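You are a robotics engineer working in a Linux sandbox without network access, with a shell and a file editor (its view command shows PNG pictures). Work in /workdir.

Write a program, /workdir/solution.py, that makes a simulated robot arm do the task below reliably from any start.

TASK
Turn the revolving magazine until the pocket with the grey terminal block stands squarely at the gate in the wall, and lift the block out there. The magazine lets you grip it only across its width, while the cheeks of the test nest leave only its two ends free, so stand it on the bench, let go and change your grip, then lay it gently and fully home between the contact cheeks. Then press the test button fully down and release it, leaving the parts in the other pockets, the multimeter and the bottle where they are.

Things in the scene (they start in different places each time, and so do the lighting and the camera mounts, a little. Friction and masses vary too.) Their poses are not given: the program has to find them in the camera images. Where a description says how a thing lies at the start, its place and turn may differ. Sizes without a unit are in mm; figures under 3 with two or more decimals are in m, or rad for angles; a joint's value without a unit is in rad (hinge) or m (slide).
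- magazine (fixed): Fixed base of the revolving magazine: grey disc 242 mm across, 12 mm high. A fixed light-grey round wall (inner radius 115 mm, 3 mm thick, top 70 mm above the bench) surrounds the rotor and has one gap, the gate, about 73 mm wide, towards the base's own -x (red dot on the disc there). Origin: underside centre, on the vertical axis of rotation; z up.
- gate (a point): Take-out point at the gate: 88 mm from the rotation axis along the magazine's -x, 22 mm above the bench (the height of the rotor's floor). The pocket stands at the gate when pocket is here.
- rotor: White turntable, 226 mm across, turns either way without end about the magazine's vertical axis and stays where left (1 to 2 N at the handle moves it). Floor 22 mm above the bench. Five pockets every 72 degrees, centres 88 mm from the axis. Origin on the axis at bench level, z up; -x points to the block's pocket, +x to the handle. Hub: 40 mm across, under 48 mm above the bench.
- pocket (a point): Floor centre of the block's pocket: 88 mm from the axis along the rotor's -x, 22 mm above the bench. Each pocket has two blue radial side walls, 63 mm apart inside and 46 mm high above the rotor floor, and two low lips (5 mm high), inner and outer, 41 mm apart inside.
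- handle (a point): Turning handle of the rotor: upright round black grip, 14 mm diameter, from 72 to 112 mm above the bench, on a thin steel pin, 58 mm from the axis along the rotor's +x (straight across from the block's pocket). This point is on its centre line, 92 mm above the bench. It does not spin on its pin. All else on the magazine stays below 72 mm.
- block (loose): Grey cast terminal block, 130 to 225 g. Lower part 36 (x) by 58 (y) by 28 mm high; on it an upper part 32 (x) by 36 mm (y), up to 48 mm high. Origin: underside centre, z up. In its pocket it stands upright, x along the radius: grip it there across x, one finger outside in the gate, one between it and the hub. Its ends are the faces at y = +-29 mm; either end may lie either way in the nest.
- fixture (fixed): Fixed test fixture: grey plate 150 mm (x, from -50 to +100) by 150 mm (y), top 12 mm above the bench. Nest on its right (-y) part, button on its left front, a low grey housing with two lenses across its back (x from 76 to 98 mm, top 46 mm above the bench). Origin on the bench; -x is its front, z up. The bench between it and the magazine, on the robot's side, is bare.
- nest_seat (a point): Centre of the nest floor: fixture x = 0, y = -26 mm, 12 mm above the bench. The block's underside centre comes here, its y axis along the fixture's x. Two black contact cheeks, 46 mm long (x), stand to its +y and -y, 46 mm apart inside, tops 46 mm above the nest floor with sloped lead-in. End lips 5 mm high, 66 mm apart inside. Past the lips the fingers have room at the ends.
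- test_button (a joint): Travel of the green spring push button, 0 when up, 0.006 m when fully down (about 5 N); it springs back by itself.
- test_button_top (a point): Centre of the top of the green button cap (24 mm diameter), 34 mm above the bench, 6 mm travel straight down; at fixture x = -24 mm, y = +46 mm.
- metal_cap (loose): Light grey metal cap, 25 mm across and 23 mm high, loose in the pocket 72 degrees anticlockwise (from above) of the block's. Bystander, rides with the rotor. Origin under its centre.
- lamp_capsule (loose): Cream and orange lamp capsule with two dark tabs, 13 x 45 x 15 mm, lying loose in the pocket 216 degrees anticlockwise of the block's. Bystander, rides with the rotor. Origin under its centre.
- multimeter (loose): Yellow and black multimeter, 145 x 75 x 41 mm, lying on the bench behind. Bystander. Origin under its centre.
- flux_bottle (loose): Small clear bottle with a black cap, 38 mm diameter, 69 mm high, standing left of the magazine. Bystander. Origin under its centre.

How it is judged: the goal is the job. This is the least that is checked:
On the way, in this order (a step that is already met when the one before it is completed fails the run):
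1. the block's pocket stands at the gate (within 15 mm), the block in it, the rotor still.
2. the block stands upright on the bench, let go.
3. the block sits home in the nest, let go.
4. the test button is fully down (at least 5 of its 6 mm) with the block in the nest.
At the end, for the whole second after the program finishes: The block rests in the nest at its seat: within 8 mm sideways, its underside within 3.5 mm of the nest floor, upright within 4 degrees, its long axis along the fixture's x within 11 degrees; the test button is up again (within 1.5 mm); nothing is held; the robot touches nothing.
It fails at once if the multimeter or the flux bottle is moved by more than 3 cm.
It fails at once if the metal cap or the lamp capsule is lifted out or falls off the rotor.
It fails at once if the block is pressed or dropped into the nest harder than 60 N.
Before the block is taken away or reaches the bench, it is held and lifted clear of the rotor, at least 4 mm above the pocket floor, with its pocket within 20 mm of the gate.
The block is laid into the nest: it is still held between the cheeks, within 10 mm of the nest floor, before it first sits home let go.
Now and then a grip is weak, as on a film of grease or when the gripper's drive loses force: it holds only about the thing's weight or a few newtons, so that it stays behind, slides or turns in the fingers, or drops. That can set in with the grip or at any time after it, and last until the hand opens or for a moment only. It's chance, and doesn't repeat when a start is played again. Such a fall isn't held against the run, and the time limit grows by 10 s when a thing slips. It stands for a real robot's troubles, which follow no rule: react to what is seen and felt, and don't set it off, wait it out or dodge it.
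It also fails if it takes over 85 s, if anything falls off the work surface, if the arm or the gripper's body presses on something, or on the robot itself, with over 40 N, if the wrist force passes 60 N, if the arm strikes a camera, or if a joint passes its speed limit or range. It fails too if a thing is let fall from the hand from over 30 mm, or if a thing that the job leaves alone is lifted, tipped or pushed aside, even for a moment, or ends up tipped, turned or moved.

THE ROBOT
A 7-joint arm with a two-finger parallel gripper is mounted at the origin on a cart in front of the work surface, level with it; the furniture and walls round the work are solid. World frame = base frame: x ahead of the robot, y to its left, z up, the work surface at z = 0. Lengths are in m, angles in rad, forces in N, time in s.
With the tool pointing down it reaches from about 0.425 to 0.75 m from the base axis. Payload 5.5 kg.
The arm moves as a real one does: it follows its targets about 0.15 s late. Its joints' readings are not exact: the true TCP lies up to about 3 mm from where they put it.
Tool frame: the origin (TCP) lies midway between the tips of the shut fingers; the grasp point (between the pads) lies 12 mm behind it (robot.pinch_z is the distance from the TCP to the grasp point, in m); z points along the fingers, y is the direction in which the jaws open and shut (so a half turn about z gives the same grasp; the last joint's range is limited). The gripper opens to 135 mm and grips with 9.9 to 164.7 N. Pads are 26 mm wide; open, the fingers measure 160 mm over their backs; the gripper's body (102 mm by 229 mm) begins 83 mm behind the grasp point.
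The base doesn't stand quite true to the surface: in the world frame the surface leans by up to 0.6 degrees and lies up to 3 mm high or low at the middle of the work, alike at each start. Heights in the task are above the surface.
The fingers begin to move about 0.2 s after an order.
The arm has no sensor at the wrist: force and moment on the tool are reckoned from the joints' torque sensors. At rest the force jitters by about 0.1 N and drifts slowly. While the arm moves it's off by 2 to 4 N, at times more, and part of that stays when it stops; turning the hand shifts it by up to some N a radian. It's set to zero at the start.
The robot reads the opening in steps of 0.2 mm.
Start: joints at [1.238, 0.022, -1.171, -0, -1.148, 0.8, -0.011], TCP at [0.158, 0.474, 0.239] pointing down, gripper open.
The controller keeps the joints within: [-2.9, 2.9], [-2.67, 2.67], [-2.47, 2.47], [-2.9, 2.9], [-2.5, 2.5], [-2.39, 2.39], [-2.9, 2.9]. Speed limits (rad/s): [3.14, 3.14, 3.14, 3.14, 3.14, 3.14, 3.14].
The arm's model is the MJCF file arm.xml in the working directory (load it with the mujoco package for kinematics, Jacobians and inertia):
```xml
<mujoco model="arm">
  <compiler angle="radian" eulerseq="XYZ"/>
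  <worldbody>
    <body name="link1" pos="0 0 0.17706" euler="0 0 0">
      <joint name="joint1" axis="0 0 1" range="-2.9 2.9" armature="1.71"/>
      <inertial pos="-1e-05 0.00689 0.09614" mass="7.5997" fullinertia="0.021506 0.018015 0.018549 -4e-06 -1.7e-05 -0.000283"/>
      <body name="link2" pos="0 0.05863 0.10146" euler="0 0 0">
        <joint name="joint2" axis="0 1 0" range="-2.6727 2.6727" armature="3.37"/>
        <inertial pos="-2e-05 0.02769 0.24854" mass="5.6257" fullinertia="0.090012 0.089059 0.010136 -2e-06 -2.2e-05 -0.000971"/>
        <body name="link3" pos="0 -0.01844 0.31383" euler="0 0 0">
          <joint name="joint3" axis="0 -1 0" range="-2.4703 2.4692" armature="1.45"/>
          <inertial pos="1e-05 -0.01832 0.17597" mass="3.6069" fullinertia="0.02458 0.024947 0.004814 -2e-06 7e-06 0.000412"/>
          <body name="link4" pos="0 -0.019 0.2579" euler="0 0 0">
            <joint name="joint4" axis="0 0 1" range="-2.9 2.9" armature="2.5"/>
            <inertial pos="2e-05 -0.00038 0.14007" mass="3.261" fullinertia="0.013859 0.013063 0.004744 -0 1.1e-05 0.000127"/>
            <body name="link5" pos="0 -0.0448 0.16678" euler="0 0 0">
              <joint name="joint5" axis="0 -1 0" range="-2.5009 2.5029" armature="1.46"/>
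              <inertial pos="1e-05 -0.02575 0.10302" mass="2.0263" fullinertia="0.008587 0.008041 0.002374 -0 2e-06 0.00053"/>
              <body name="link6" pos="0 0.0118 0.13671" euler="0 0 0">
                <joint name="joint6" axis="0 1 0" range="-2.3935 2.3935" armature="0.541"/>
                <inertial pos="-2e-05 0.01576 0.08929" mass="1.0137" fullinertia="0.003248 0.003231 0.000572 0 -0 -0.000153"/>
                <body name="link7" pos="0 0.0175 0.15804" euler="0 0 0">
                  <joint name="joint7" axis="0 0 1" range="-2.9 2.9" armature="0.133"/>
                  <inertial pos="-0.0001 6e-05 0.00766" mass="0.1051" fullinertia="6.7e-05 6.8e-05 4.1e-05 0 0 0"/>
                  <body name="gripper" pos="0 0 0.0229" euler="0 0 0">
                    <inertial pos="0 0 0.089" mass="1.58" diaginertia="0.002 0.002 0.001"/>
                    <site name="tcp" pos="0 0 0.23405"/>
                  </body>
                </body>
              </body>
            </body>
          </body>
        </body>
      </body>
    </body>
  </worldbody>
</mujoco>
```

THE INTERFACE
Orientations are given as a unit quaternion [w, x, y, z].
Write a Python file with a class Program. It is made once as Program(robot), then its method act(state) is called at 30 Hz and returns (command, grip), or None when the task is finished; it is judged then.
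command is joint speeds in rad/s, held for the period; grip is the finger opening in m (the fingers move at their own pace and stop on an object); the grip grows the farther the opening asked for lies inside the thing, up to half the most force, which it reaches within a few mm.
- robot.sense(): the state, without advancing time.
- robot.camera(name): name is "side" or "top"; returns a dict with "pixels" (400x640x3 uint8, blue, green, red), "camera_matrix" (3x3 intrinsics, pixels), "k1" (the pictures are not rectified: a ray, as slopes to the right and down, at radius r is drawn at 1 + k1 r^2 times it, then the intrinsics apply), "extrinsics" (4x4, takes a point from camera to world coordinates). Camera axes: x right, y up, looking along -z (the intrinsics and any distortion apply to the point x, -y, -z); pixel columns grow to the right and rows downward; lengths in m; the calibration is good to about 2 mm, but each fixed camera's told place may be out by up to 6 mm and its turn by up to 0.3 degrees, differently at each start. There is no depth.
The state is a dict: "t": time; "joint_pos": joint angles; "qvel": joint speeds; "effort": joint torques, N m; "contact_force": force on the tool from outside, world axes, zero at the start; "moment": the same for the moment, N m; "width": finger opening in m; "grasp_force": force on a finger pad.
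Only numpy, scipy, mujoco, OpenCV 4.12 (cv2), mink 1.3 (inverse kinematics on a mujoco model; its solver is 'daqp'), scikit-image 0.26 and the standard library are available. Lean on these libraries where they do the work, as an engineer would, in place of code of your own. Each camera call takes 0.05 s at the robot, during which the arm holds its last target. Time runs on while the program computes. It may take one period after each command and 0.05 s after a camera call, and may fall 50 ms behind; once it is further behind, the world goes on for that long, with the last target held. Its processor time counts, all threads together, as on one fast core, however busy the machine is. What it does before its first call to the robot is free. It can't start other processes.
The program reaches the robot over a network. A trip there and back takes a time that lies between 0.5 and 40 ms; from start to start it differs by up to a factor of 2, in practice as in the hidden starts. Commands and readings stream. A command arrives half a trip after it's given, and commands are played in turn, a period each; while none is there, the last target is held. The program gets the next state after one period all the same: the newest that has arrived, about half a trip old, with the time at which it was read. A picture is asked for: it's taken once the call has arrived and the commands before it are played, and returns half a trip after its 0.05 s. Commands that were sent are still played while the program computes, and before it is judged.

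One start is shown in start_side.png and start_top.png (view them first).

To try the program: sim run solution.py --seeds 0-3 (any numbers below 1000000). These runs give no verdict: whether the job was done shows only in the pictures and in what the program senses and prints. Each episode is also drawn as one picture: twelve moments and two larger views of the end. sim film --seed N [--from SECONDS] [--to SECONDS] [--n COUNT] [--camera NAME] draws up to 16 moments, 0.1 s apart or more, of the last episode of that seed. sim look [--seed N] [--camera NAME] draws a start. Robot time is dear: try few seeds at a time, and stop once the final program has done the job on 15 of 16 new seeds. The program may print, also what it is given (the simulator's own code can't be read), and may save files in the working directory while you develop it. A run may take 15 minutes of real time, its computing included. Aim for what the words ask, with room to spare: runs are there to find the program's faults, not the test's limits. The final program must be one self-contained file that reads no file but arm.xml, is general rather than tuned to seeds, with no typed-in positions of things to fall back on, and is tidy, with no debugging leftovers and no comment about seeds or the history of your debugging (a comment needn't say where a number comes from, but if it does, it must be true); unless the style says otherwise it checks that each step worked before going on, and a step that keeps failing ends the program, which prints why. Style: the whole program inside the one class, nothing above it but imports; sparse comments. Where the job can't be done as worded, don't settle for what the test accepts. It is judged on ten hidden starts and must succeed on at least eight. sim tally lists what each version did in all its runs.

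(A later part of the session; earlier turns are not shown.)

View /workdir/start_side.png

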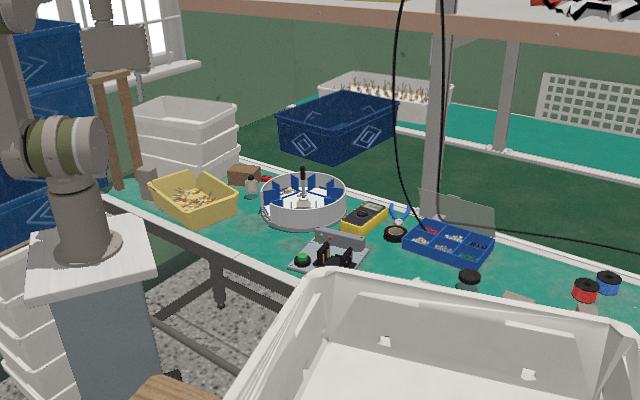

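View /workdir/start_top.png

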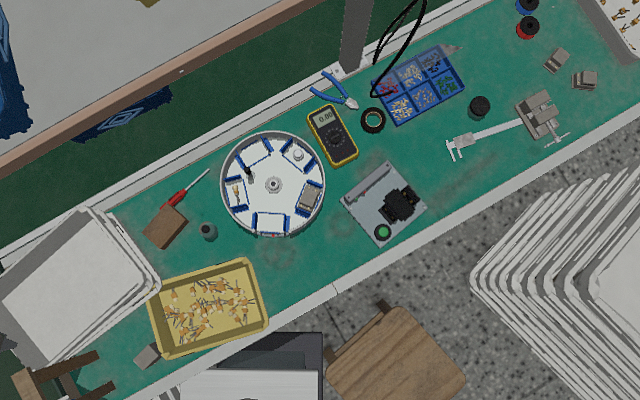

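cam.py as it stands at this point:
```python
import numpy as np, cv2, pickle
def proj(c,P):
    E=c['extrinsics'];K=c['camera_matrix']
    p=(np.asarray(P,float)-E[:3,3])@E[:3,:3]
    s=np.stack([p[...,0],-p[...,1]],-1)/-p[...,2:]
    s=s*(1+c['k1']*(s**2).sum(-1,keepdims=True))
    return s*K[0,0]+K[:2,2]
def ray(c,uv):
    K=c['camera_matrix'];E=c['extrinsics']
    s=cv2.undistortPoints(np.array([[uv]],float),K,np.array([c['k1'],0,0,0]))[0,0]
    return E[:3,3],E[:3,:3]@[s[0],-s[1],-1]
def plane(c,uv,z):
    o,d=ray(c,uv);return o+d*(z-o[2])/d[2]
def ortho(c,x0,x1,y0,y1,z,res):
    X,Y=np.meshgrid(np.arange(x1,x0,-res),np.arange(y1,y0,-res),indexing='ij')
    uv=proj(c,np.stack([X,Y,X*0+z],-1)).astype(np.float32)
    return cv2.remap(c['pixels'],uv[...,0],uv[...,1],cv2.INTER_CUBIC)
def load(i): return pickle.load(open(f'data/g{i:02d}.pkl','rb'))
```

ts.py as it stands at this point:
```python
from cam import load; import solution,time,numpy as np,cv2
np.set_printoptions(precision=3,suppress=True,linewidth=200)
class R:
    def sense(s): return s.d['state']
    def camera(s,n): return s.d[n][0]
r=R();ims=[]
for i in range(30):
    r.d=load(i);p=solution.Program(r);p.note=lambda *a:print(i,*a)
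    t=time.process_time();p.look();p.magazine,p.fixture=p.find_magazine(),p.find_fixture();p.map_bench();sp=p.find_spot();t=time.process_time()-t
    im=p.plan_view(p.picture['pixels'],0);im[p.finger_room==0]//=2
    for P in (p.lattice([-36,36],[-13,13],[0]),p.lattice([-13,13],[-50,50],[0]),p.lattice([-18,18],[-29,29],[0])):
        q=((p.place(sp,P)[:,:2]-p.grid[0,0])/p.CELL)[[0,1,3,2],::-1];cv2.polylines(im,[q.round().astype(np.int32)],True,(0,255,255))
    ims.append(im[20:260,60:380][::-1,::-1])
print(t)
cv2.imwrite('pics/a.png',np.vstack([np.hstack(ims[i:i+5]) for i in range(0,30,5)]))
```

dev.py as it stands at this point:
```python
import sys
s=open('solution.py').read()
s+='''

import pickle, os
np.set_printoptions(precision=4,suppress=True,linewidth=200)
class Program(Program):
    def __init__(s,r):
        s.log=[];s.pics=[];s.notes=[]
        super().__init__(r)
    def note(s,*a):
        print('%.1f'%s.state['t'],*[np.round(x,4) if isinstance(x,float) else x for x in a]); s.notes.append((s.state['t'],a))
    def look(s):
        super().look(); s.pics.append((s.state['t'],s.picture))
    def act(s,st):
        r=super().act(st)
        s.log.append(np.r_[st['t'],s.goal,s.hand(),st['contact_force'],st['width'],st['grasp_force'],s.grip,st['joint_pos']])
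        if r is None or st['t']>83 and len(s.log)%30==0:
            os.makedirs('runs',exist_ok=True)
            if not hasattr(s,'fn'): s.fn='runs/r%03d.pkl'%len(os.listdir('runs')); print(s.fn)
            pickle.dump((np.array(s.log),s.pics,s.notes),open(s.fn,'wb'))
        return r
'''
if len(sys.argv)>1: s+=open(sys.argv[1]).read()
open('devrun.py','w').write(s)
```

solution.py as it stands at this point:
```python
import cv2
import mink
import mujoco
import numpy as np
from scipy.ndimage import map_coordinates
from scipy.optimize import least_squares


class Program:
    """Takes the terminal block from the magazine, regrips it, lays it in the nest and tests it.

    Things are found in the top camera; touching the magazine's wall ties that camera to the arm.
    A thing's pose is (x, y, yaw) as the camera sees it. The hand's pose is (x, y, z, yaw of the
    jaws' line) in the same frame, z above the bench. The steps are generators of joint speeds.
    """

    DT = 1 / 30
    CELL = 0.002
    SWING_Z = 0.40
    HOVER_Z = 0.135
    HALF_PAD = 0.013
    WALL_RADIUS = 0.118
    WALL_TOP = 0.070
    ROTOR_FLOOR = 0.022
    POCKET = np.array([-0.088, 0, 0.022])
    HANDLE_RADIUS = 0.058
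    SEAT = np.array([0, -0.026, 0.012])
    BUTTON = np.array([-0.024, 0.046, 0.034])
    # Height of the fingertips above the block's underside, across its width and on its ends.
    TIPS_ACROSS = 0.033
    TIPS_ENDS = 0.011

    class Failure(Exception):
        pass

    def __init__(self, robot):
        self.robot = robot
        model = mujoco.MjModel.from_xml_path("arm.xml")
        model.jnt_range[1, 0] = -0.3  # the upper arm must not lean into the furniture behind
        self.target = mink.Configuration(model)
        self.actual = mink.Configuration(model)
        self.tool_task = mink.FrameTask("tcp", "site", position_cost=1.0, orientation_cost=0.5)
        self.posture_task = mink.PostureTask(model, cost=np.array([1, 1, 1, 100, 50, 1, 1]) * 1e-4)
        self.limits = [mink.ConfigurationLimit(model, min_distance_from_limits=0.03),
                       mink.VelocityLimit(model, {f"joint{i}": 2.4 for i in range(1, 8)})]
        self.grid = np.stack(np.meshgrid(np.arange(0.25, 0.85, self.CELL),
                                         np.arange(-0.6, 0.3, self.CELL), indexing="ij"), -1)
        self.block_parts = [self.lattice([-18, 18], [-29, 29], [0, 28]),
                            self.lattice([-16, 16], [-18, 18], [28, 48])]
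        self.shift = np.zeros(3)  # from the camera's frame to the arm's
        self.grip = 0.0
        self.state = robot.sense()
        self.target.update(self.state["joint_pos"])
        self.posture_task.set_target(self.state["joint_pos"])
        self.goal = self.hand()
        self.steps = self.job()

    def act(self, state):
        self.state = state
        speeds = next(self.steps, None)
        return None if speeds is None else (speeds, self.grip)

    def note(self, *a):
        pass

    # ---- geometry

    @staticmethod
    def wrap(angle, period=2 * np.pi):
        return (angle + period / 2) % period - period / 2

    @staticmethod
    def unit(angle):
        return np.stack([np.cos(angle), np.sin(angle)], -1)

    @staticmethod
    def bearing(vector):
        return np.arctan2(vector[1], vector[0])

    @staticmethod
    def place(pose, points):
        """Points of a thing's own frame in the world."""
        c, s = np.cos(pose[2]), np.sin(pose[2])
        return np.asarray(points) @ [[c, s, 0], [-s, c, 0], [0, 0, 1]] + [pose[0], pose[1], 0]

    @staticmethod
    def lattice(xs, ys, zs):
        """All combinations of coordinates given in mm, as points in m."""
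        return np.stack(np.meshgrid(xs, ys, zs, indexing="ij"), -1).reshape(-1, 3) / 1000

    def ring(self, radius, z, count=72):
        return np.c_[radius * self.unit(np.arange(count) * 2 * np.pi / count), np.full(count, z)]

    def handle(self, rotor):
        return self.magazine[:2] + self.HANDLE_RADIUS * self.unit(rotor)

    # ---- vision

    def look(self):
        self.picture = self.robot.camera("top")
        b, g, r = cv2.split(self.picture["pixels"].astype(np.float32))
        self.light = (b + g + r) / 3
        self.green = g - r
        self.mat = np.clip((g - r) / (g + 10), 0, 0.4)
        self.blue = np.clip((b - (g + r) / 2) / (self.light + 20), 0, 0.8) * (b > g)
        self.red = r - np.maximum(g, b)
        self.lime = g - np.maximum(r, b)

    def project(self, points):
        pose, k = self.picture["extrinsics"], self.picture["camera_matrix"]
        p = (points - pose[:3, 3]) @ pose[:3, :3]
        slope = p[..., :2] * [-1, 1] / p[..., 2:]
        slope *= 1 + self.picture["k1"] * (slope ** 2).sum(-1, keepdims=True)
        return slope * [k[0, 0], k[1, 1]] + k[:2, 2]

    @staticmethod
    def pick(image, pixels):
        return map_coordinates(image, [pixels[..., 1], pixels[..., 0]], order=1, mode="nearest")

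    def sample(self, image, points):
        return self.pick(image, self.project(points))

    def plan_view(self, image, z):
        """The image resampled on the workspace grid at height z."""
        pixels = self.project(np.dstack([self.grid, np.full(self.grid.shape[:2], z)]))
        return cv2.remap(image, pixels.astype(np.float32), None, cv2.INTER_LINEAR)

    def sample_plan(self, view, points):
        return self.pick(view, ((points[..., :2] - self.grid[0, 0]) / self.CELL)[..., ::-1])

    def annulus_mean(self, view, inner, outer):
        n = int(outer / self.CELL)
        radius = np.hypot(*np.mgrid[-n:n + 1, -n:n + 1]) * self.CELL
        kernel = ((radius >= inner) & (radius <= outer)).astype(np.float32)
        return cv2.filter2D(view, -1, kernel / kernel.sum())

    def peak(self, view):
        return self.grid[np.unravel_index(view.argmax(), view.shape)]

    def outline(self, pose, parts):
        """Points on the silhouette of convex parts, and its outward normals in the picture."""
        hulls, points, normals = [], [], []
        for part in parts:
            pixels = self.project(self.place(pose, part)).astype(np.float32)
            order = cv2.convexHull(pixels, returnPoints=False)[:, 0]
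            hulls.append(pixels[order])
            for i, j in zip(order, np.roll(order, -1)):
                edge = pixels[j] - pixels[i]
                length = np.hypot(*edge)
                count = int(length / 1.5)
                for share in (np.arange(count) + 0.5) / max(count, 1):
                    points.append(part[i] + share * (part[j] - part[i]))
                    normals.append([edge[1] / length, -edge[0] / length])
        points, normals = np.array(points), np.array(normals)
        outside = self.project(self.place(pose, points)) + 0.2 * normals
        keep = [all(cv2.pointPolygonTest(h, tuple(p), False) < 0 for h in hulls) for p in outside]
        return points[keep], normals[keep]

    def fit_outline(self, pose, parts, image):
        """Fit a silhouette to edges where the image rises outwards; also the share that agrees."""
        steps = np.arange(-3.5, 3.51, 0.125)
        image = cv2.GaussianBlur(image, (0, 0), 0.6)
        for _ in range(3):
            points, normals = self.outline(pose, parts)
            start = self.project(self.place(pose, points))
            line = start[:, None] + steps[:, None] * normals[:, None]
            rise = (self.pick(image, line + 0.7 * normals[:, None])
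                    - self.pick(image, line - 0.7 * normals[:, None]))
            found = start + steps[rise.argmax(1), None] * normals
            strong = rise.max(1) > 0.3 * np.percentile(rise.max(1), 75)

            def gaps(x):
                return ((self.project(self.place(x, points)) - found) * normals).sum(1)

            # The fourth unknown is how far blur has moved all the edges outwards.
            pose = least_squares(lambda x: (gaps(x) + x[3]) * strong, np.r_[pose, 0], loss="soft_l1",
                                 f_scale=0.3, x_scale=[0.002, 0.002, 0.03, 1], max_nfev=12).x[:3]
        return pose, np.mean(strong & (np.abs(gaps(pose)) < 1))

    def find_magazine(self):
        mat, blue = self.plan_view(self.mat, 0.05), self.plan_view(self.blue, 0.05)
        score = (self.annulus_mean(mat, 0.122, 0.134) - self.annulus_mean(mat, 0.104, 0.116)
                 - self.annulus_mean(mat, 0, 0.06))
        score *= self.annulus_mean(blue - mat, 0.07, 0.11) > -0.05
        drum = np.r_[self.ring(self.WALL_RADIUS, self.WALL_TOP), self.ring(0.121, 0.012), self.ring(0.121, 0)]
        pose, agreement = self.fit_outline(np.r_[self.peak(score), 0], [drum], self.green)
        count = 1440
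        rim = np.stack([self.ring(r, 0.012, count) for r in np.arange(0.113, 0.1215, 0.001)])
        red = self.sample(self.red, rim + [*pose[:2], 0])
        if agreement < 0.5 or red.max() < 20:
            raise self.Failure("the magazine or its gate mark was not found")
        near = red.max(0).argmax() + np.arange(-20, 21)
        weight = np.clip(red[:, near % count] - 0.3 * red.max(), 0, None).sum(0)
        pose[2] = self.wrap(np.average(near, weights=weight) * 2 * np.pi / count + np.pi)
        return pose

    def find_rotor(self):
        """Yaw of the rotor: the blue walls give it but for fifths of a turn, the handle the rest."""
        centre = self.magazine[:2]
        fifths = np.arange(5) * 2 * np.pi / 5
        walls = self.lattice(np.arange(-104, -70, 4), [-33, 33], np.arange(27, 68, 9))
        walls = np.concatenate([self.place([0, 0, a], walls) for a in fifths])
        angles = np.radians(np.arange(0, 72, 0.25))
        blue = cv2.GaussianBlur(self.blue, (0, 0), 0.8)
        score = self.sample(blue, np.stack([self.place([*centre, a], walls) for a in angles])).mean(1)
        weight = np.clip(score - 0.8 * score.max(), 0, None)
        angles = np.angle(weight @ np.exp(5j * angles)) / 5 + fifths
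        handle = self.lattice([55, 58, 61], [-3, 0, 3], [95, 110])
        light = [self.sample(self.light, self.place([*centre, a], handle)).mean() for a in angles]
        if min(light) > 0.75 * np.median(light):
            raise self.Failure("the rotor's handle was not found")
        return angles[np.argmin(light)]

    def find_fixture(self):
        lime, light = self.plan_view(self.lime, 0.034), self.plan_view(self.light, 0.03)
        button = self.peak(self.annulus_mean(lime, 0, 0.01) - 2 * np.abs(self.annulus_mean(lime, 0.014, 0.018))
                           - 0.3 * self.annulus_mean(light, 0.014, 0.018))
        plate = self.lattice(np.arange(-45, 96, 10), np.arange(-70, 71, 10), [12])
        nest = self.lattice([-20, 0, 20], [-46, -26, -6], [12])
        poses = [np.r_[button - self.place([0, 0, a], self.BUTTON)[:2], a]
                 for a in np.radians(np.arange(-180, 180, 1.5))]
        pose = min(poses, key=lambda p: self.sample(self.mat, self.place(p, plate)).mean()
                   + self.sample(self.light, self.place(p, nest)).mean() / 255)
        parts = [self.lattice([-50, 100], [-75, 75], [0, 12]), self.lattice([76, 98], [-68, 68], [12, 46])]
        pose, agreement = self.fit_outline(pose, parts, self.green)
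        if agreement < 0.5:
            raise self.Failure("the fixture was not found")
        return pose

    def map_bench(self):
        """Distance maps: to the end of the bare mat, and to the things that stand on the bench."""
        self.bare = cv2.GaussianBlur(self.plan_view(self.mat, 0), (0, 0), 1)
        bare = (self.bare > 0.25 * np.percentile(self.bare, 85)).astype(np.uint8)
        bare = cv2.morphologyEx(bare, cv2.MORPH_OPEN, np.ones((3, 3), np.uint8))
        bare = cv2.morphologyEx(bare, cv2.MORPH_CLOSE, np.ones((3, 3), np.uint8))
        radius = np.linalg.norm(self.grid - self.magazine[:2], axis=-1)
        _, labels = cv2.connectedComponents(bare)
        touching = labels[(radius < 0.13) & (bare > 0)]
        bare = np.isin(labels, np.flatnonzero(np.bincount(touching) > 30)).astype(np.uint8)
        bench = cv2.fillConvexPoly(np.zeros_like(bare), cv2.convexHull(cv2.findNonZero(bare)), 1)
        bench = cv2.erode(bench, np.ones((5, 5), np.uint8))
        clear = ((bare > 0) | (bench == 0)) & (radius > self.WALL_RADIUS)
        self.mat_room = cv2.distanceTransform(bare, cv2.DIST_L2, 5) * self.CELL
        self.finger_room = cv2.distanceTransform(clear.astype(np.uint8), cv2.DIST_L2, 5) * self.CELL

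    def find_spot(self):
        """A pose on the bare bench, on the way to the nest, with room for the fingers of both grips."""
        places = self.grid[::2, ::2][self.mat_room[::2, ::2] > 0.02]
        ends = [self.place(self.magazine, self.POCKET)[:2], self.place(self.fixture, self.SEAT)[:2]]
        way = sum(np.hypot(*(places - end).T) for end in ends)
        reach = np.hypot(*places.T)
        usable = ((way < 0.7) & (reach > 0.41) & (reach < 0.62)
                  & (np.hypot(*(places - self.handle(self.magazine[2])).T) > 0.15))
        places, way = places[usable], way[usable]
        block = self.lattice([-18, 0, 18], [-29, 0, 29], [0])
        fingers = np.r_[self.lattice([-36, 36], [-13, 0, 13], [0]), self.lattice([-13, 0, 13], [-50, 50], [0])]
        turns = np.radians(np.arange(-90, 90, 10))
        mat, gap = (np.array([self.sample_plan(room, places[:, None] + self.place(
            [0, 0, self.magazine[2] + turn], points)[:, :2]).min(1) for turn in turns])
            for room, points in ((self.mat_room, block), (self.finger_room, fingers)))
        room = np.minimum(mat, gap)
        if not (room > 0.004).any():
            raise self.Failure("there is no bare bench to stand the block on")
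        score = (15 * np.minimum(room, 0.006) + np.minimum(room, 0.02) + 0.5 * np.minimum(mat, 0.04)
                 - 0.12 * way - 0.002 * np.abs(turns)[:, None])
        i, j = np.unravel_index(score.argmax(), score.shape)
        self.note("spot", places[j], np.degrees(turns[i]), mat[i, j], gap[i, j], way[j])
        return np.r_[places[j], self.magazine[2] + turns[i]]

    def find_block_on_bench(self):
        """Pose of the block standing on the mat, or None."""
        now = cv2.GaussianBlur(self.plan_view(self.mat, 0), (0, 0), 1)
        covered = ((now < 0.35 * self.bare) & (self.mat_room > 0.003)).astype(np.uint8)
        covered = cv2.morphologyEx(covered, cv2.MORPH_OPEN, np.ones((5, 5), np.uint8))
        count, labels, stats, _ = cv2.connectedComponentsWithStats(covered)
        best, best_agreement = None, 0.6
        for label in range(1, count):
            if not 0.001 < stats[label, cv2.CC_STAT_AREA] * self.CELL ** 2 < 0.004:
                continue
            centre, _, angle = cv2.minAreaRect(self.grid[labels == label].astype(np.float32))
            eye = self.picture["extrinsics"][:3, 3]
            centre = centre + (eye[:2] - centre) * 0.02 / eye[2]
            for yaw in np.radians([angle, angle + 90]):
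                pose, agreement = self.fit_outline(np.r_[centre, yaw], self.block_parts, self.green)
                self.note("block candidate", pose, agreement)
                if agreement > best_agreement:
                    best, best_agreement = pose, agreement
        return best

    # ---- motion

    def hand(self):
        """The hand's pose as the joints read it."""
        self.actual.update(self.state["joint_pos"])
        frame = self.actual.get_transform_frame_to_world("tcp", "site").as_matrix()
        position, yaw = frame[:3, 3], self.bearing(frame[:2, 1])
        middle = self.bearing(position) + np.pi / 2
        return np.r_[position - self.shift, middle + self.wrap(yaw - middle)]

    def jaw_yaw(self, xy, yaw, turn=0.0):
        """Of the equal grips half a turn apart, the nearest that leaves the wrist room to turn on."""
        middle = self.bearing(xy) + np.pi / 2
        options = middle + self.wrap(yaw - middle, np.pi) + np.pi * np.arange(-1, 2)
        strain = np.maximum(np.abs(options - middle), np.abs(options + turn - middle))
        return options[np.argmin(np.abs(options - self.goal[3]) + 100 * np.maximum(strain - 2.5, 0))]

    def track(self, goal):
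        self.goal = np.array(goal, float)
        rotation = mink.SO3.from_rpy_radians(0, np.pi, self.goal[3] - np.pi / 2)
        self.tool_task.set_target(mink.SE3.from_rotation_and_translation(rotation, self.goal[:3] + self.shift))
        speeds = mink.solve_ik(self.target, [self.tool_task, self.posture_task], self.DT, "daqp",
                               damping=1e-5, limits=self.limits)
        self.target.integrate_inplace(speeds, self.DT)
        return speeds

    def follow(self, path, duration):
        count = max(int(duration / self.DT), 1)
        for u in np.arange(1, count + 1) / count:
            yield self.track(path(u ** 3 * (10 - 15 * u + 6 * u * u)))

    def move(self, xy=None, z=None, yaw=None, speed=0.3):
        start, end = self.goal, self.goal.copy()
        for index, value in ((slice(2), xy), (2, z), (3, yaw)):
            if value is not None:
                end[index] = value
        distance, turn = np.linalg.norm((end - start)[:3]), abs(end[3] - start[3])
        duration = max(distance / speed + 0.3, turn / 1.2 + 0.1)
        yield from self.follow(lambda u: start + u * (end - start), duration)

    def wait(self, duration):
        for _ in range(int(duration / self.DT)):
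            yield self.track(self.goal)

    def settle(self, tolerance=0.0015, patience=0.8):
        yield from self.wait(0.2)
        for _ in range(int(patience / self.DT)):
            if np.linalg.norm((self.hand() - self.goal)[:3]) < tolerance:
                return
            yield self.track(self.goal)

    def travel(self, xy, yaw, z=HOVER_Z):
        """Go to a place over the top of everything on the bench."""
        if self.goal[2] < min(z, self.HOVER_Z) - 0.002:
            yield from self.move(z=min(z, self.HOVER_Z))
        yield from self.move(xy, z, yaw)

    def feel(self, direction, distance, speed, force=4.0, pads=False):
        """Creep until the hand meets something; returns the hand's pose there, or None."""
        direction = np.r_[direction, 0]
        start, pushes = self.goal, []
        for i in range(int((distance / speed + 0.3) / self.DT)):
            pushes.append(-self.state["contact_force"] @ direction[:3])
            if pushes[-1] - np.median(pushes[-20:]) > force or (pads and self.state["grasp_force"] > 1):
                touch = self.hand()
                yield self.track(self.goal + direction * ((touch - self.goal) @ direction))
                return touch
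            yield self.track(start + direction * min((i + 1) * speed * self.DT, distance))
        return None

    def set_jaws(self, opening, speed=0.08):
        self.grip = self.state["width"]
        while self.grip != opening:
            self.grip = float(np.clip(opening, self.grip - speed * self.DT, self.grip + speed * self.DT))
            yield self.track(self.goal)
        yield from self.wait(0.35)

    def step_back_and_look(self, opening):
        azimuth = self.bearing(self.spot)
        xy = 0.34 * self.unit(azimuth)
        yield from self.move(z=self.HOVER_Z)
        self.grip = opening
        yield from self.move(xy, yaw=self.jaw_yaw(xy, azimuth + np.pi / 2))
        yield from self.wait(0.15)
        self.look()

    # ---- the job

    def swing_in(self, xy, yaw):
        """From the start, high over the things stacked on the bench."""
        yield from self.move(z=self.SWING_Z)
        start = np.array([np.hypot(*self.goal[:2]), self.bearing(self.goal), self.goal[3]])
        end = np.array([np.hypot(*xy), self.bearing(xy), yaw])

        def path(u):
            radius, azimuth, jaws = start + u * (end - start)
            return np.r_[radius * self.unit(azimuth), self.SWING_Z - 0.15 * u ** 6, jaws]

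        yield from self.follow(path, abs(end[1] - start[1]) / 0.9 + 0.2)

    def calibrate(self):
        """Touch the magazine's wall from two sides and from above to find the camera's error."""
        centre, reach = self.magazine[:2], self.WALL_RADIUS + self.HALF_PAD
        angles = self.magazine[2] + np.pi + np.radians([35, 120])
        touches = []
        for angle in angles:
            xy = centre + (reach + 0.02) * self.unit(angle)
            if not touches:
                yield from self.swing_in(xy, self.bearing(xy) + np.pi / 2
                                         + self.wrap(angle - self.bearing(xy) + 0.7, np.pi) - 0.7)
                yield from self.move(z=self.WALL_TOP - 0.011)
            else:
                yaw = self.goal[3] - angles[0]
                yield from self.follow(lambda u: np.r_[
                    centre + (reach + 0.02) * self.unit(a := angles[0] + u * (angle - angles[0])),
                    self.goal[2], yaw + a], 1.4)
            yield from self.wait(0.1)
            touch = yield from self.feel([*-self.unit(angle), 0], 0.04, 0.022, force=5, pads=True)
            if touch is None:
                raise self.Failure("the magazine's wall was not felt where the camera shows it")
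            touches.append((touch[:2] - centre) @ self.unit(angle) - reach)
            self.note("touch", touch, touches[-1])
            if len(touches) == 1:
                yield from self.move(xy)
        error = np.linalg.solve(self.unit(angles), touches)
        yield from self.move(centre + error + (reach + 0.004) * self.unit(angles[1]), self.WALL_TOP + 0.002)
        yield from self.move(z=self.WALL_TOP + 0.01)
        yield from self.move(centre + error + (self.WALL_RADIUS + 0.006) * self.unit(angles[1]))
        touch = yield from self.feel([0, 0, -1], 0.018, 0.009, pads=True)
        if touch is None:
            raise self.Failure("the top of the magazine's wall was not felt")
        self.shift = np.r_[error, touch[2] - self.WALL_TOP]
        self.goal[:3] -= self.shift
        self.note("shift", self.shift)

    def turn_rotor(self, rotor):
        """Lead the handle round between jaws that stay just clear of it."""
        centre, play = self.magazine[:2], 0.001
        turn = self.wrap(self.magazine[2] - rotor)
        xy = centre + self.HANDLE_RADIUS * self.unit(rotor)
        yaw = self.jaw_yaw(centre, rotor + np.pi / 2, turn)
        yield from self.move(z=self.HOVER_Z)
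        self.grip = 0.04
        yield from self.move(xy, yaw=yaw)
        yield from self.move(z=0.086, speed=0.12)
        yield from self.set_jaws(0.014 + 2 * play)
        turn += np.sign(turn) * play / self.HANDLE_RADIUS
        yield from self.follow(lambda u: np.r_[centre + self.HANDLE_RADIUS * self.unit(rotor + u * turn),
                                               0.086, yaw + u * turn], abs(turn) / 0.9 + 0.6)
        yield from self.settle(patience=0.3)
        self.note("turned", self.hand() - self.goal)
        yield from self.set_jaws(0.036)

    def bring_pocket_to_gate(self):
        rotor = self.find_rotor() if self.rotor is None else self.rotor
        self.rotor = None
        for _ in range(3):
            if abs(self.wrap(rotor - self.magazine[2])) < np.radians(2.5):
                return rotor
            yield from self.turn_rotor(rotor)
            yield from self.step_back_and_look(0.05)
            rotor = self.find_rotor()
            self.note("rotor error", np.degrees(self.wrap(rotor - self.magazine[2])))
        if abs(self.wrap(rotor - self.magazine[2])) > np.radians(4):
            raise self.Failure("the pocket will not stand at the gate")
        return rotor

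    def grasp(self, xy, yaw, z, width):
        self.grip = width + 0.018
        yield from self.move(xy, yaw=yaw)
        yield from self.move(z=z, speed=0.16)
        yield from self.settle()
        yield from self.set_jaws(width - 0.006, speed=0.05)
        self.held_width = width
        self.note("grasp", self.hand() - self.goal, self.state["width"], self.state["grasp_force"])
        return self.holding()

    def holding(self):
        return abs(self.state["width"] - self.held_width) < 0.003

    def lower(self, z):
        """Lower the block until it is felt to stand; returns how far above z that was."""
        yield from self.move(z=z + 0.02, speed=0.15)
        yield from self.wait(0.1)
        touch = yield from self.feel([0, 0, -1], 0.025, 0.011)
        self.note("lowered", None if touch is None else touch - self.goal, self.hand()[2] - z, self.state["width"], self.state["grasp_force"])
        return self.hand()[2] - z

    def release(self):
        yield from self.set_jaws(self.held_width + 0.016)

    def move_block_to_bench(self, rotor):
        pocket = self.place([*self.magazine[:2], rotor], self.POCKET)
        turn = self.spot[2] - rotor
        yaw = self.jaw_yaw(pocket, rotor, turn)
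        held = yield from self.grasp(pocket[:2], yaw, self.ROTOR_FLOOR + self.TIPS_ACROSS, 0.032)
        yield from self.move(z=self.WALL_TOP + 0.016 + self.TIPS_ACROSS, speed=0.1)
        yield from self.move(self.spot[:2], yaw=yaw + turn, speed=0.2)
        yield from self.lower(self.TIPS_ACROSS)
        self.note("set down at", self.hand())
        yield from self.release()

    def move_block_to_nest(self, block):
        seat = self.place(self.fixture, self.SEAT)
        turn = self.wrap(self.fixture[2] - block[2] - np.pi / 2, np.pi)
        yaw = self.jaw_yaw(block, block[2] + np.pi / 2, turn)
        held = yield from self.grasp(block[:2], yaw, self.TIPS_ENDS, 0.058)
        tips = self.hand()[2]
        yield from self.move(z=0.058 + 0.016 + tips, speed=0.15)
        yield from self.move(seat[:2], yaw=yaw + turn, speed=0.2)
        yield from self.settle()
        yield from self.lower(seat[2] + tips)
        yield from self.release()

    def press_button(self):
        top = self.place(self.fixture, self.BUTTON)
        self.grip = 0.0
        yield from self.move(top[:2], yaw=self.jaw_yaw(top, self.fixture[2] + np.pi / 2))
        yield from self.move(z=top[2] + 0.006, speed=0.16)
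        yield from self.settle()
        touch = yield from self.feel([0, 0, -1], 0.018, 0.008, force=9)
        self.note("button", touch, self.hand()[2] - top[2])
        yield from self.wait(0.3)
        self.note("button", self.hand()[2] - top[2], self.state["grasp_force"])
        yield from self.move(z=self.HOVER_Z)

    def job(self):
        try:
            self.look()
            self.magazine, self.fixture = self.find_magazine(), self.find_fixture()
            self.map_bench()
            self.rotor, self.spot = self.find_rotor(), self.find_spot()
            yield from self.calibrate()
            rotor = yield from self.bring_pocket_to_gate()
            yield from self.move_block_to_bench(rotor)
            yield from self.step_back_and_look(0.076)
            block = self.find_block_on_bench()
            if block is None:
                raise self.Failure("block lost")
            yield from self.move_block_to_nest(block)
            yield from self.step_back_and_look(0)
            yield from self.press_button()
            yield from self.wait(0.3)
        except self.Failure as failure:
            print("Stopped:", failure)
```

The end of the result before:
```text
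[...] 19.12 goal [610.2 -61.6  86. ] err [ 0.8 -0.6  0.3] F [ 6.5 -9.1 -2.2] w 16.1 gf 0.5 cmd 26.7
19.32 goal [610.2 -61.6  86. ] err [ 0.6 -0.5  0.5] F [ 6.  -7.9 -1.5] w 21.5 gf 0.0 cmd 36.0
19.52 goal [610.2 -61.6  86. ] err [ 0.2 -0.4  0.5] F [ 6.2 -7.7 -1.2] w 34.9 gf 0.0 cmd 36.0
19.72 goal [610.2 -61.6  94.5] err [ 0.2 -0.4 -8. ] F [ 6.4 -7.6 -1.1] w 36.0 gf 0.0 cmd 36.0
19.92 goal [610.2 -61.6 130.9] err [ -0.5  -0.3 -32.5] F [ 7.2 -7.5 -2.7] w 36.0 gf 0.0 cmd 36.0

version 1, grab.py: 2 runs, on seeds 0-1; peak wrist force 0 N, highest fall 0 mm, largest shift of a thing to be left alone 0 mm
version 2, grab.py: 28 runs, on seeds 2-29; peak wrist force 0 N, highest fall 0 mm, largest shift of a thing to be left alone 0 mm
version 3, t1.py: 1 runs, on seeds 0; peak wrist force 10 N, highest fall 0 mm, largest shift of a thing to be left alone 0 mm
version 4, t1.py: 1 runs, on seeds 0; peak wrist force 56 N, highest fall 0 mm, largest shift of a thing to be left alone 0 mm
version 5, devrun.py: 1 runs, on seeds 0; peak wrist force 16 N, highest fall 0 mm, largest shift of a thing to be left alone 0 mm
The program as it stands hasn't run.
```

```bash
cd /workdir; python - <<'E'
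import pickle,cv2,numpy as np
L,P,N=pickle.load(open('runs/r000.pkl','rb'))
from cam import *
ims=[]
for (t,c),pt in zip(P[1:],[(0.465,-.048,.05),(.45,-.22,.02),(.53,-.376,.03)]):
    u,v=proj(c,pt).astype(int);ims.append(cv2.resize(c['pixels'][v-32:v+32,u-32:u+32],None,fx=9,fy=9,interpolation=cv2.INTER_CUBIC))
cv2.imwrite('pics/a.png',np.vstack([np.hstack(ims),np.hstack([cv2.resize(c['pixels'][100:400,170:470],(576,576)) for t,c in P[1:]])]))
E
```

View /workdir/pics/a.png

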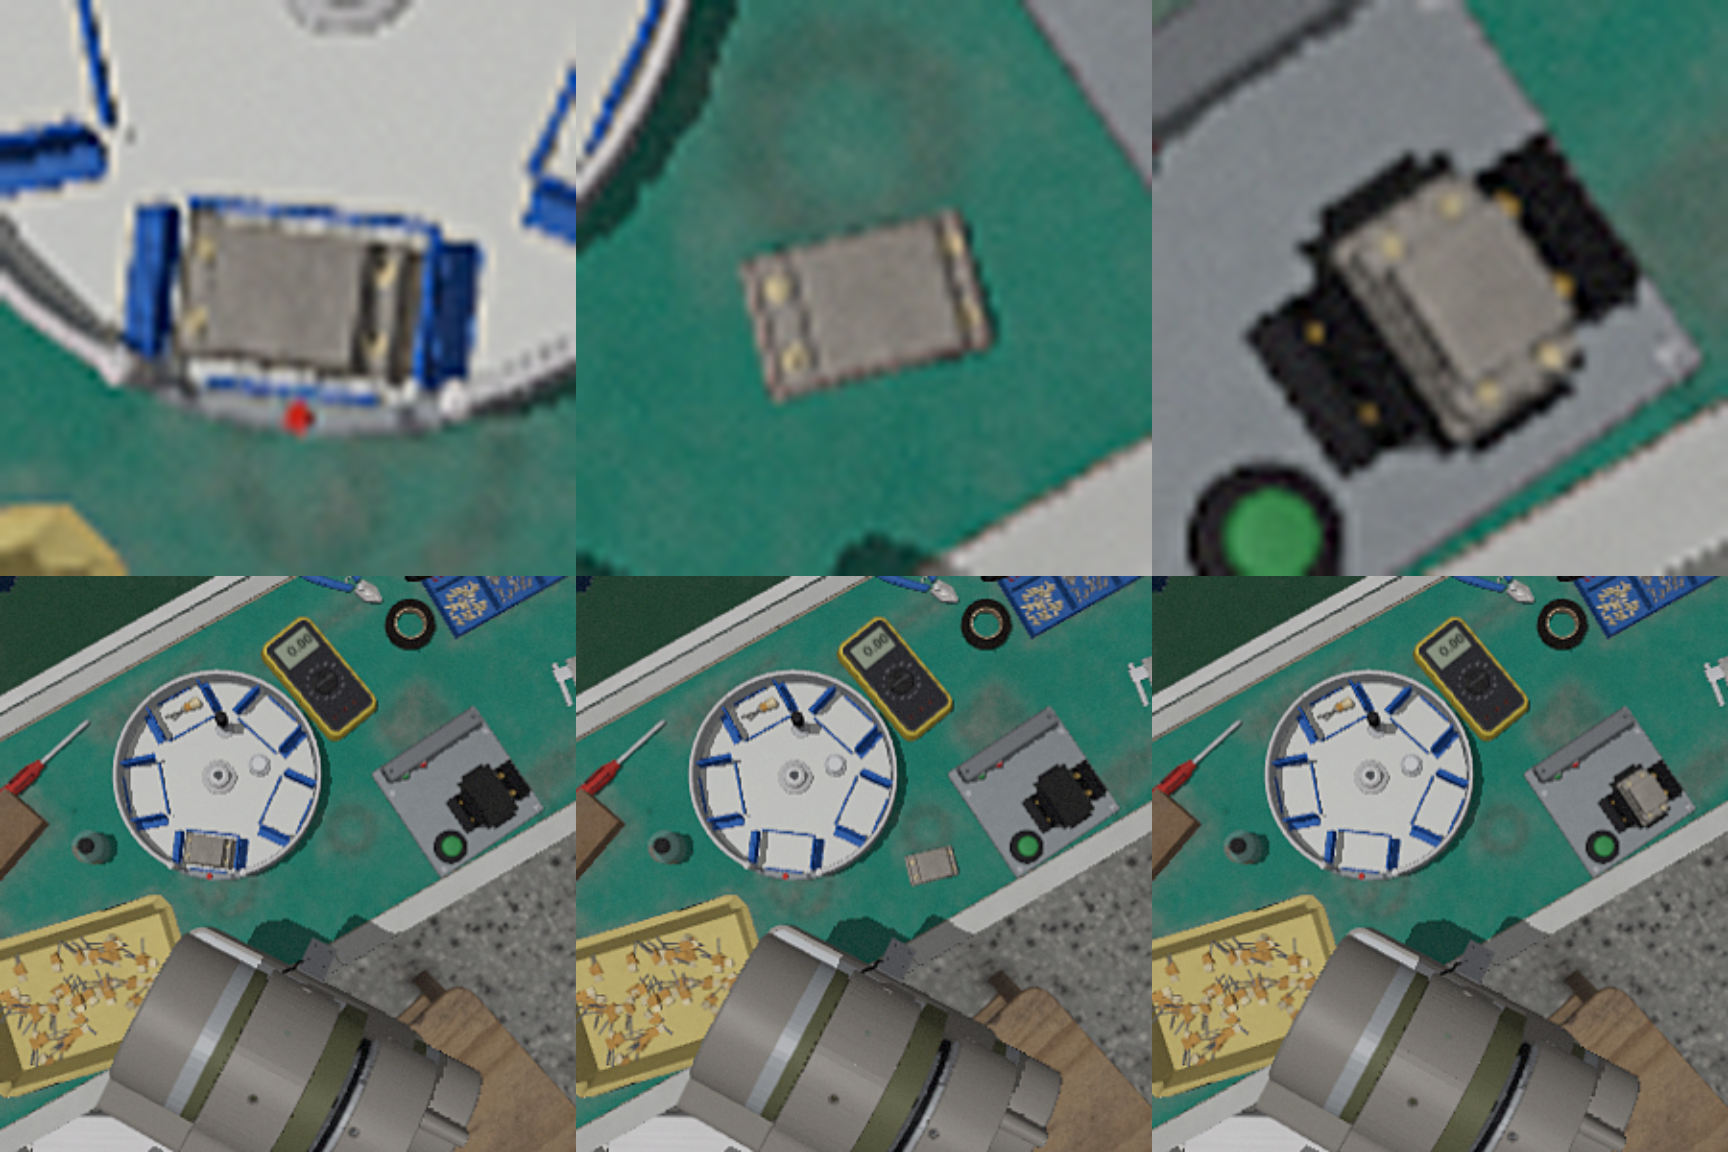

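```bash
cd /workdir; python - <<'E'
s=open('solution.py').read()
s=s.replace('''    class Failure(Exception):
        pass
''','''    class Failure(Exception):
        """The job cannot go on."""

    class Slip(Exception):
        """The block has left the fingers."""
''')
s=s.replace("        self.grip = 0.0\n        self.state","        self.grip = 0.0\n        self.held_width = None\n        self.state")
s=s.replace('''    def track(self, goal):
''','''    def track(self, goal):
        if self.held_width and abs(self.state["width"] - self.held_width) > 0.003:
            raise self.Slip
''')
s=s.replace('''        self.lime = g - np.maximum(r, b)
''','''        self.lime = g - np.maximum(r, b)
        self.warm = (r - b) / (self.light + 20)
''')
s=s.replace('''        usable = ((way < 0.7) & (reach > 0.41) & (reach < 0.62)
''','''        usable = ((way < 0.7) & (reach > 0.41) & (reach < np.hypot(*self.magazine[:2]) + 0.05)
''')
s=s.replace('''    # ---- motion
''','''    def find_block_in_nest(self):
        """Pose of the block in the fixture's frame, from the seat, or None."""
        floor = self.place(self.fixture, self.SEAT + self.lattice([-12, 0, 12], [-8, 0, 8], [30]))
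        cheeks = self.place(self.fixture, self.SEAT + self.lattice([-15, 0, 15], [33], [20]))
        self.note("nest light", np.median(self.sample(self.light, floor)), np.median(self.sample(self.light, cheeks)))
        if np.median(self.sample(self.light, floor)) < np.median(self.sample(self.light, cheeks)) + 25:
            return None
        seat = np.r_[self.place(self.fixture, self.SEAT)[:2], self.fixture[2] + np.pi / 2]
        parts = [self.lattice([-18, 18], [-29, 29], [30, 40]), self.block_parts[1] + [0, 0, self.SEAT[2]]]
        pose, agreement = self.fit_outline(seat, parts, -self.light)
        offset = self.place([0, 0, -self.fixture[2]], np.r_[(pose - seat)[:2], 0])
        self.note("in nest", offset, np.degrees(pose[2] - seat[2]), agreement)
        return pose

    # ---- motion
''')
a=s.index("    def grasp(");
s=s[:a]+'''    def grasp(self, xy, yaw, z, width):
        self.grip = width + 0.018
        yield from self.move(xy, yaw=yaw)
        yield from self.move(z=z, speed=0.16)
        yield from self.settle()
        yield from self.set_jaws(width - 0.006, speed=0.05)
        self.held_width = width
        self.note("grasp", self.hand() - self.goal, self.state["width"], self.state["grasp_force"])

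    def carry(self, xy, yaw, tips):
        """Lift the block over what lies on the way, with room for it to slide down in the fingers."""
        way = np.linspace(self.goal[:2], xy, 30)
        top = 0.058
        if np.hypot(*(way - self.magazine[:2]).T).min() < self.WALL_RADIUS + 0.035:
            top = self.WALL_TOP
        if np.hypot(*(way - self.handle(self.magazine[2])).T).min() < 0.065:
            top = 0.112
        yield from self.move(z=top + 0.017 + tips, speed=0.13)
        yield from self.move(xy, yaw=yaw, speed=0.2)

    def lower(self, z):
        """Lower the block until it is felt to stand; returns how far above z that was."""
        touch = yield from self.feel([0, 0, -1], self.goal[2] - z - 0.015, 0.03, force=7, linger=0)
        if touch is None:
            touch = yield from self.feel([0, 0, -1], 0.02, 0.011)
        self.note("lowered", None if touch is None else touch - self.goal, self.hand()[2] - z, self.state["width"], self.state["grasp_force"])
        return self.hand()[2] - z

    def release(self):
        self.held_width = None
        yield from self.set_jaws(self.state["width"] + 0.016)

    def move_block_to_bench(self, rotor):
        pocket = self.place([*self.magazine[:2], rotor], self.POCKET)
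        turn = self.spot[2] - rotor
        yaw = self.jaw_yaw(pocket, rotor, turn)
        yield from self.grasp(pocket[:2], yaw, self.ROTOR_FLOOR + self.TIPS_ACROSS, 0.032)
        yield from self.carry(self.spot[:2], yaw + turn, self.TIPS_ACROSS)
        yield from self.move(z=self.TIPS_ACROSS + 0.025, speed=0.15)
        yield from self.lower(self.TIPS_ACROSS)
        self.note("set down at", self.hand())
        yield from self.release()

    def move_block_to_nest(self, block):
        seat = self.place(self.fixture, self.SEAT)
        turn = self.wrap(self.fixture[2] - block[2] - np.pi / 2, np.pi)
        yaw = self.jaw_yaw(block, block[2] + np.pi / 2, turn)
        yield from self.grasp(block[:2], yaw, self.TIPS_ENDS, 0.058)
        tips = self.hand()[2]
        yield from self.carry(seat[:2], yaw + turn, tips)
        yield from self.wait(0.2)
        yield from self.lower(seat[2] + tips)
        self.note("laid at", self.place([0, 0, -self.fixture[2]], self.hand()[:3] - seat))
        yield from self.release()

    def press_button(self):
        top = self.place(self.fixture, self.BUTTON)
        self.grip = 0.0
        yield from self.move(top[:2], yaw=self.jaw_yaw(top, self.fixture[2] + np.pi / 2))
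        yield from self.move(z=top[2] + 0.006, speed=0.16)
        yield from self.settle()
        touch = yield from self.feel([0, 0, -1], 0.018, 0.008, force=9)
        yield from self.wait(0.3)
        self.note("button", self.hand()[2] - top[2], self.state["grasp_force"])
        yield from self.move(z=self.HOVER_Z, speed=0.2)

    def job(self):
        try:
            self.look()
            self.magazine, self.fixture = self.find_magazine(), self.find_fixture()
            self.map_bench()
            self.rotor, self.spot = self.find_rotor(), self.find_spot()
            yield from self.calibrate()
            block = None
            for _ in range(5):
                try:
                    if block is None:
                        rotor = yield from self.bring_pocket_to_gate()
                        yield from self.move_block_to_bench(rotor)
                    else:
                        yield from self.move_block_to_nest(block)
                except self.Slip:
                    self.note("SLIP", self.hand(), self.state["width"])
                    yield from self.release()
                yield from self.step_back_and_look(0.076)
                if self.find_block_in_nest() is not None:
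                    break
                block = self.find_block_on_bench()
                if block is None and self.state["t"] > 36:
                    raise self.Failure("block lost")
            yield from self.press_button()
            yield from self.wait(0.3)
        except self.Failure as failure:
            print("Stopped:", failure)
'''
s=s.replace("force=4.0, pads=False):","force=4.0, pads=False, linger=0.3):").replace("distance / speed + 0.3) / self.DT)):\n            pushes","distance / speed + linger) / self.DT)):\n            pushes")
a=s.index("    def travel(");b=s.index("    def feel(");s=s[:a]+s[b:]
open('solution.py','w').write(s)
E
python ts.py | sed -n '4p;7p;14p;19p'; python dev.py; sim run devrun.py --seeds 1-6
```

```text
3 spot [ 0.434 -0.264] 10.0 0.015308363 0.012272807 0.2935129498622433
6 spot [ 0.442 -0.288] 20.0 0.009454921 0.010208678 0.31374153948887074
13 spot [0.57  0.032] 70.0 0.039683286 0.021197176 0.6632713660784944
18 spot [0.554 0.016] 50.0 0.040289 0.022248639 0.6746365056483175
seed 1: ran (46.9 s, 0.12 s of it while the program computed)
  peaks (forces smoothed over 0.04 s; joint_speed as a share of its limit): {'wrist_N': 16.57, 'joint_speed': 0.76}
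  printed:
    0.0 spot [ 0.454 -0.192] 0.0 0.040178575 0.024989942 0.3965
    4.9 touch [ 0.4612 -0.1216  0.0593 -0.7683] 0.0029
    7.4 touch [ 0.6455 -0.132   0.0586  0.7171] 0.0094
    10.1 shift [ 0.0046 -0.0085 -0.0034]
    15.1 turned [ 0.0011  0.0007 -0.0003  0.003 ]
    17.7 rotor error -0.7928
    21.1 grasp [ 0.0006 -0.0004  0.0006  0.    ] 0.0317 82.007
    25.6 lowered [ 0.0007  0.0001  0.     -0.    ] -0.0004 0.0317 82.0183
    25.6 set down at [ 0.4547 -0.1919  0.0326  0.1921]
    27.8 nest light 29.592922 19.00991
    27.8 block candidate [ 0.4525 -0.1894  0.2033] 1.0
    27.8 block candidate [ 0.4432 -0.2007  1.8154] 0.3889
    31.1 grasp [ 0.0005 -0.0003  0.0005  0.0008] 0.0576 82.3484
    37.0 lowered [0.0004 0.0001 0.     0.0001] -0.0011 0.0576 82.3594
    37.0 laid at [ 0.0005 -0.0001  0.0105]
    39.9 nest light 123.41658 13.383813
    39.9 in nest [-0.0017 -0.0028  0.    ] -2.2273 0.5818
    44.5 button -0.0057 6.4751
    runs/r001.pkl
seed 2: ran (47.98 s, 0.34 s of it while the program computed)
  peaks (forces smoothed over 0.04 s; joint_speed as a share of its limit): {'wrist_N': 15.19, 'joint_speed': 0.76}
  printed:
    0.0 spot [ 0.45  -0.224] 40.0 0.039587807 0.020224137 0.3242
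    5.1 touch [ 0.442  -0.1481  0.0592 -1.0022] 0.0057
    8.0 touch [ 0.6177 -0.1907  0.0597  0.4818] 0.0003
    10.8 shift [-0.0049 -0.0029 -0.0039]
    16.1 turned [ 0.001   0.0009 -0.0005  0.0035]
    18.6 rotor error -0.4978
    22.1 grasp [ 0.0005 -0.0006  0.0006  0.    ] 0.0317 82.319
    26.6 lowered [ 0.0006  0.      0.     -0.0001] -0.0003 0.0317 82.3382
    26.6 set down at [ 0.4505 -0.224   0.0327  0.6562]
    28.8 nest light 27.613106 25.177984
    28.8 block candidate [ 0.4474 -0.2226  0.6487] 1.0
    28.8 block candidate [ 0.4633 -0.2116  2.206 ] 0.0189
    32.9 grasp [ 0.001  -0.0002  0.0005 -0.    ] 0.0576 82.3496
    38.6 lowered [ 0.0004  0.0001  0.     -0.    ] -0.0006 0.0576 82.3492
    38.6 laid at [ 0.0004 -0.0002  0.0109]
    41.3 nest light 129.26831 27.706974
    41.3 in nest [-0.0007  0.0012  0.    ] -1.1185 0.8148
    45.6 button -0.0052 7.403
    runs/r004.pkl
seed 3: ran (54.2 s, 0.17 s of it while the program computed)
  peaks (forces smoothed over 0.04 s; joint_speed as a share of its limit): {'wrist_N': 18.05, 'joint_speed': 0.72}
  printed:
    0.0 spot [ 0.434 -0.264] 10.0 0.015308363 0.012272807 0.2935
    5.5 touch [ 0.4354 -0.2157  0.0594 -0.7108] -0.0031
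    8.6 touch [ 0.6086 -0.2102  0.0597  0.7731] -0.0024
    11.4 shift [ 0.0004  0.0038 -0.004 ]
    17.7 turned [ 0.001   0.0009 -0.      0.0025]
    20.2 rotor error -0.4246
    23.4 grasp [ 0.0006 -0.0002  0.0006 -0.0001] 0.0317 82.3413
    27.8 lowered [ 0.0008 -0.0003  0.     -0.    ] -0.0002 0.0317 82.3558
    27.8 set down at [ 0.4348 -0.2643  0.0328  0.4238]
    29.9 nest light 31.661001 23.251448
    29.9 block candidate [ 0.4332 -0.2632  0.4216] 0.9815
    29.9 block candidate [ 0.4164 -0.2722  2.0645] 0.0159
    33.1 grasp [ 0.0006 -0.0007  0.0006  0.0002] 0.0579 10.7948
    33.6 SLIP [ 0.4323 -0.2631  0.0331  1.9925] 0.0549
    35.7 nest light 32.00117 16.605556
    35.7 block candidate [ 0.4315 -0.262   0.4152] 1.0
    35.7 block candidate [ 0.4145 -0.2709  2.0542] 0.0
    39.0 grasp [ 0.0005 -0.0009  0.0006 -0.0002] 0.0576 82.3176
    44.7 lowered [ 0.     -0.0005  0.     -0.0001] -0.0005 0.0576 82.3305
    44.7 laid at [-0.0002 -0.0005  0.011 ]
    47.4 nest light 126.60686 29.146784
    47.4 in nest [-0.0019 -0.0029  0.    ] -1.6247 0.6111
    51.8 button -0.0051 8.774
    runs/r003.pkl
seed 4: ran (46.65 s, 0.11 s of it while the program computed)
  peaks (forces smoothed over 0.04 s; joint_speed as a share of its limit): {'wrist_N': 16.6, 'joint_speed': 0.76}
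  printed:
    0.0 spot [ 0.446 -0.184] 0.0 0.039947517 0.023284214 0.3128
    5.2 touch [ 0.4846 -0.128   0.0595  2.126 ] -0.0042
    8.0 touch [ 0.6529 -0.1817  0.0595  3.6101] 0.0044
    10.9 shift [ 0.0061 -0.0018 -0.0037]
    16.1 turned [0.0013 0.0006 0.0004 0.0007]
    18.7 rotor error -0.1676
    21.8 grasp [ 0.0007 -0.0004  0.0006  0.    ] 0.0317 82.261
    26.3 lowered [ 0.0007  0.0002  0.     -0.0001] -0.0003 0.0317 82.2759
    26.3 set down at [ 0.4467 -0.1838  0.0327 -0.0556]
    28.7 nest light 31.853317 11.877706
    28.7 block candidate [ 0.4259 -0.1841  1.6001] 0.0185
    28.7 block candidate [ 0.4452 -0.1817  3.0776] 1.0
    31.9 grasp [ 0.0004 -0.0006  0.0005 -0.    ] 0.0576 82.3071
    37.5 lowered [ 0.0006  0.0001  0.     -0.    ] -0.0009 0.0576 82.3237
    37.5 laid at [ 0.0006 -0.0002  0.0106]
    40.0 nest light 142.84514 14.114741
    40.0 in nest [-0.0013 -0.0004  0.    ] -0.3484 0.6667
    44.2 button -0.0051 8.1171
    runs/r002.pkl
seed 5: ran (47.72 s, 0.28 s of it while the program computed)
  peaks (forces smoothed over 0.04 s; joint_speed as a share of its limit): {'wrist_N': 16.72, 'joint_speed': 0.76}
  printed:
    0.0 spot [ 0.53  -0.228] 0.0 0.04057152 0.02212564 0.3518
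    5.2 touch [ 0.4892 -0.1282  0.0594 -0.8893] -0.0006
    8.1 touch [ 0.6642 -0.1552  0.0597  0.5944] 0.0011
    11.0 shift [ 0.0012 -0.0006 -0.0036]
    16.3 turned [ 0.0012  0.0006 -0.0002  0.0026]
    18.9 rotor error -0.8627
    22.0 grasp [ 0.001  -0.0007  0.0006  0.    ] 0.0317 82.345
    26.6 lowered [ 0.0006  0.      0.     -0.    ] -0.0004 0.0317 82.3557
    26.6 set down at [ 0.5306 -0.228   0.0326  0.0706]
    29.0 nest light 30.906113 18.004953
    29.0 block candidate [ 0.5288 -0.2246  0.0612] 0.9677
    29.0 block candidate [ 0.51   -0.2263  1.6492] 0.0
    32.4 grasp [ 0.0007 -0.0001  0.0006 -0.0001] 0.0576 82.3488
    38.0 lowered [ 0.0007 -0.0001  0.      0.    ] -0.001 0.0576 82.3589
    38.0 laid at [ 0.0006 -0.0003  0.0106]
    40.8 nest light 140.26047 15.801878
    40.8 in nest [-0.0028 -0.0024  0.    ] -4.6184 0.4074
    45.3 button -0.0055 7.8842
    runs/r005.pkl
seed 6: ran (50.11 s, 0.13 s of it while the program computed)
  peaks (forces smoothed over 0.04 s; joint_speed as a share of its limit): {'wrist_N': 16.33, 'joint_speed': 0.75}
  printed:
    0.0 spot [ 0.442 -0.288] 20.0 0.009454921 0.010208678 0.3137
    5.3 touch [ 0.4055 -0.2184  0.0593 -0.8312] -0.0005
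    8.3 touch [ 0.5803 -0.2336  0.0597  0.6524] -0.0009
    11.2 shift [-0.0002  0.001  -0.0042]
    19.2 turned [0.001  0.0003 0.0003 0.001 ]
    21.6 rotor error -0.4023
    24.9 grasp [ 0.0005 -0.0007  0.0006 -0.0001] 0.0317 82.2522
    29.4 lowered [ 0.0003 -0.0006  0.      0.    ] -0.0003 0.0317 82.2767
    29.4 set down at [ 0.4423 -0.2886  0.0327  0.4777]
    31.6 nest light 43.20626 37.225258
    31.6 block candidate [ 0.4405 -0.2873  0.4829] 1.0
    31.6 block candidate [ 0.4231 -0.2954  2.0034] 0.0
    34.8 grasp [ 0.0004 -0.0005  0.0006  0.0004] 0.0576 82.3499
    40.5 lowered [0.0005 0.0001 0.     0.    ] -0.0003 0.0576 82.3565
    40.5 laid at [ 0.0005 -0.0002  0.0113]
    43.3 nest light 122.536194 37.14717
    43.3 in nest [ 0.0001 -0.0045  0.    ] -1.6781 0.3333
    47.7 button -0.0049 8.0322
    runs/r006.pkl
seed 1 drawn, picture: /workdir/pics/film_39_1.png
seed 2 drawn, picture: /workdir/pics/film_39_2.png
seed 3 drawn, picture: /workdir/pics/film_39_3.png
seed 4 drawn, picture: /workdir/pics/film_39_4.png
seed 5 drawn, picture: /workdir/pics/film_39_5.png
seed 6 drawn, picture: /workdir/pics/film_39_6.png
6 run
```

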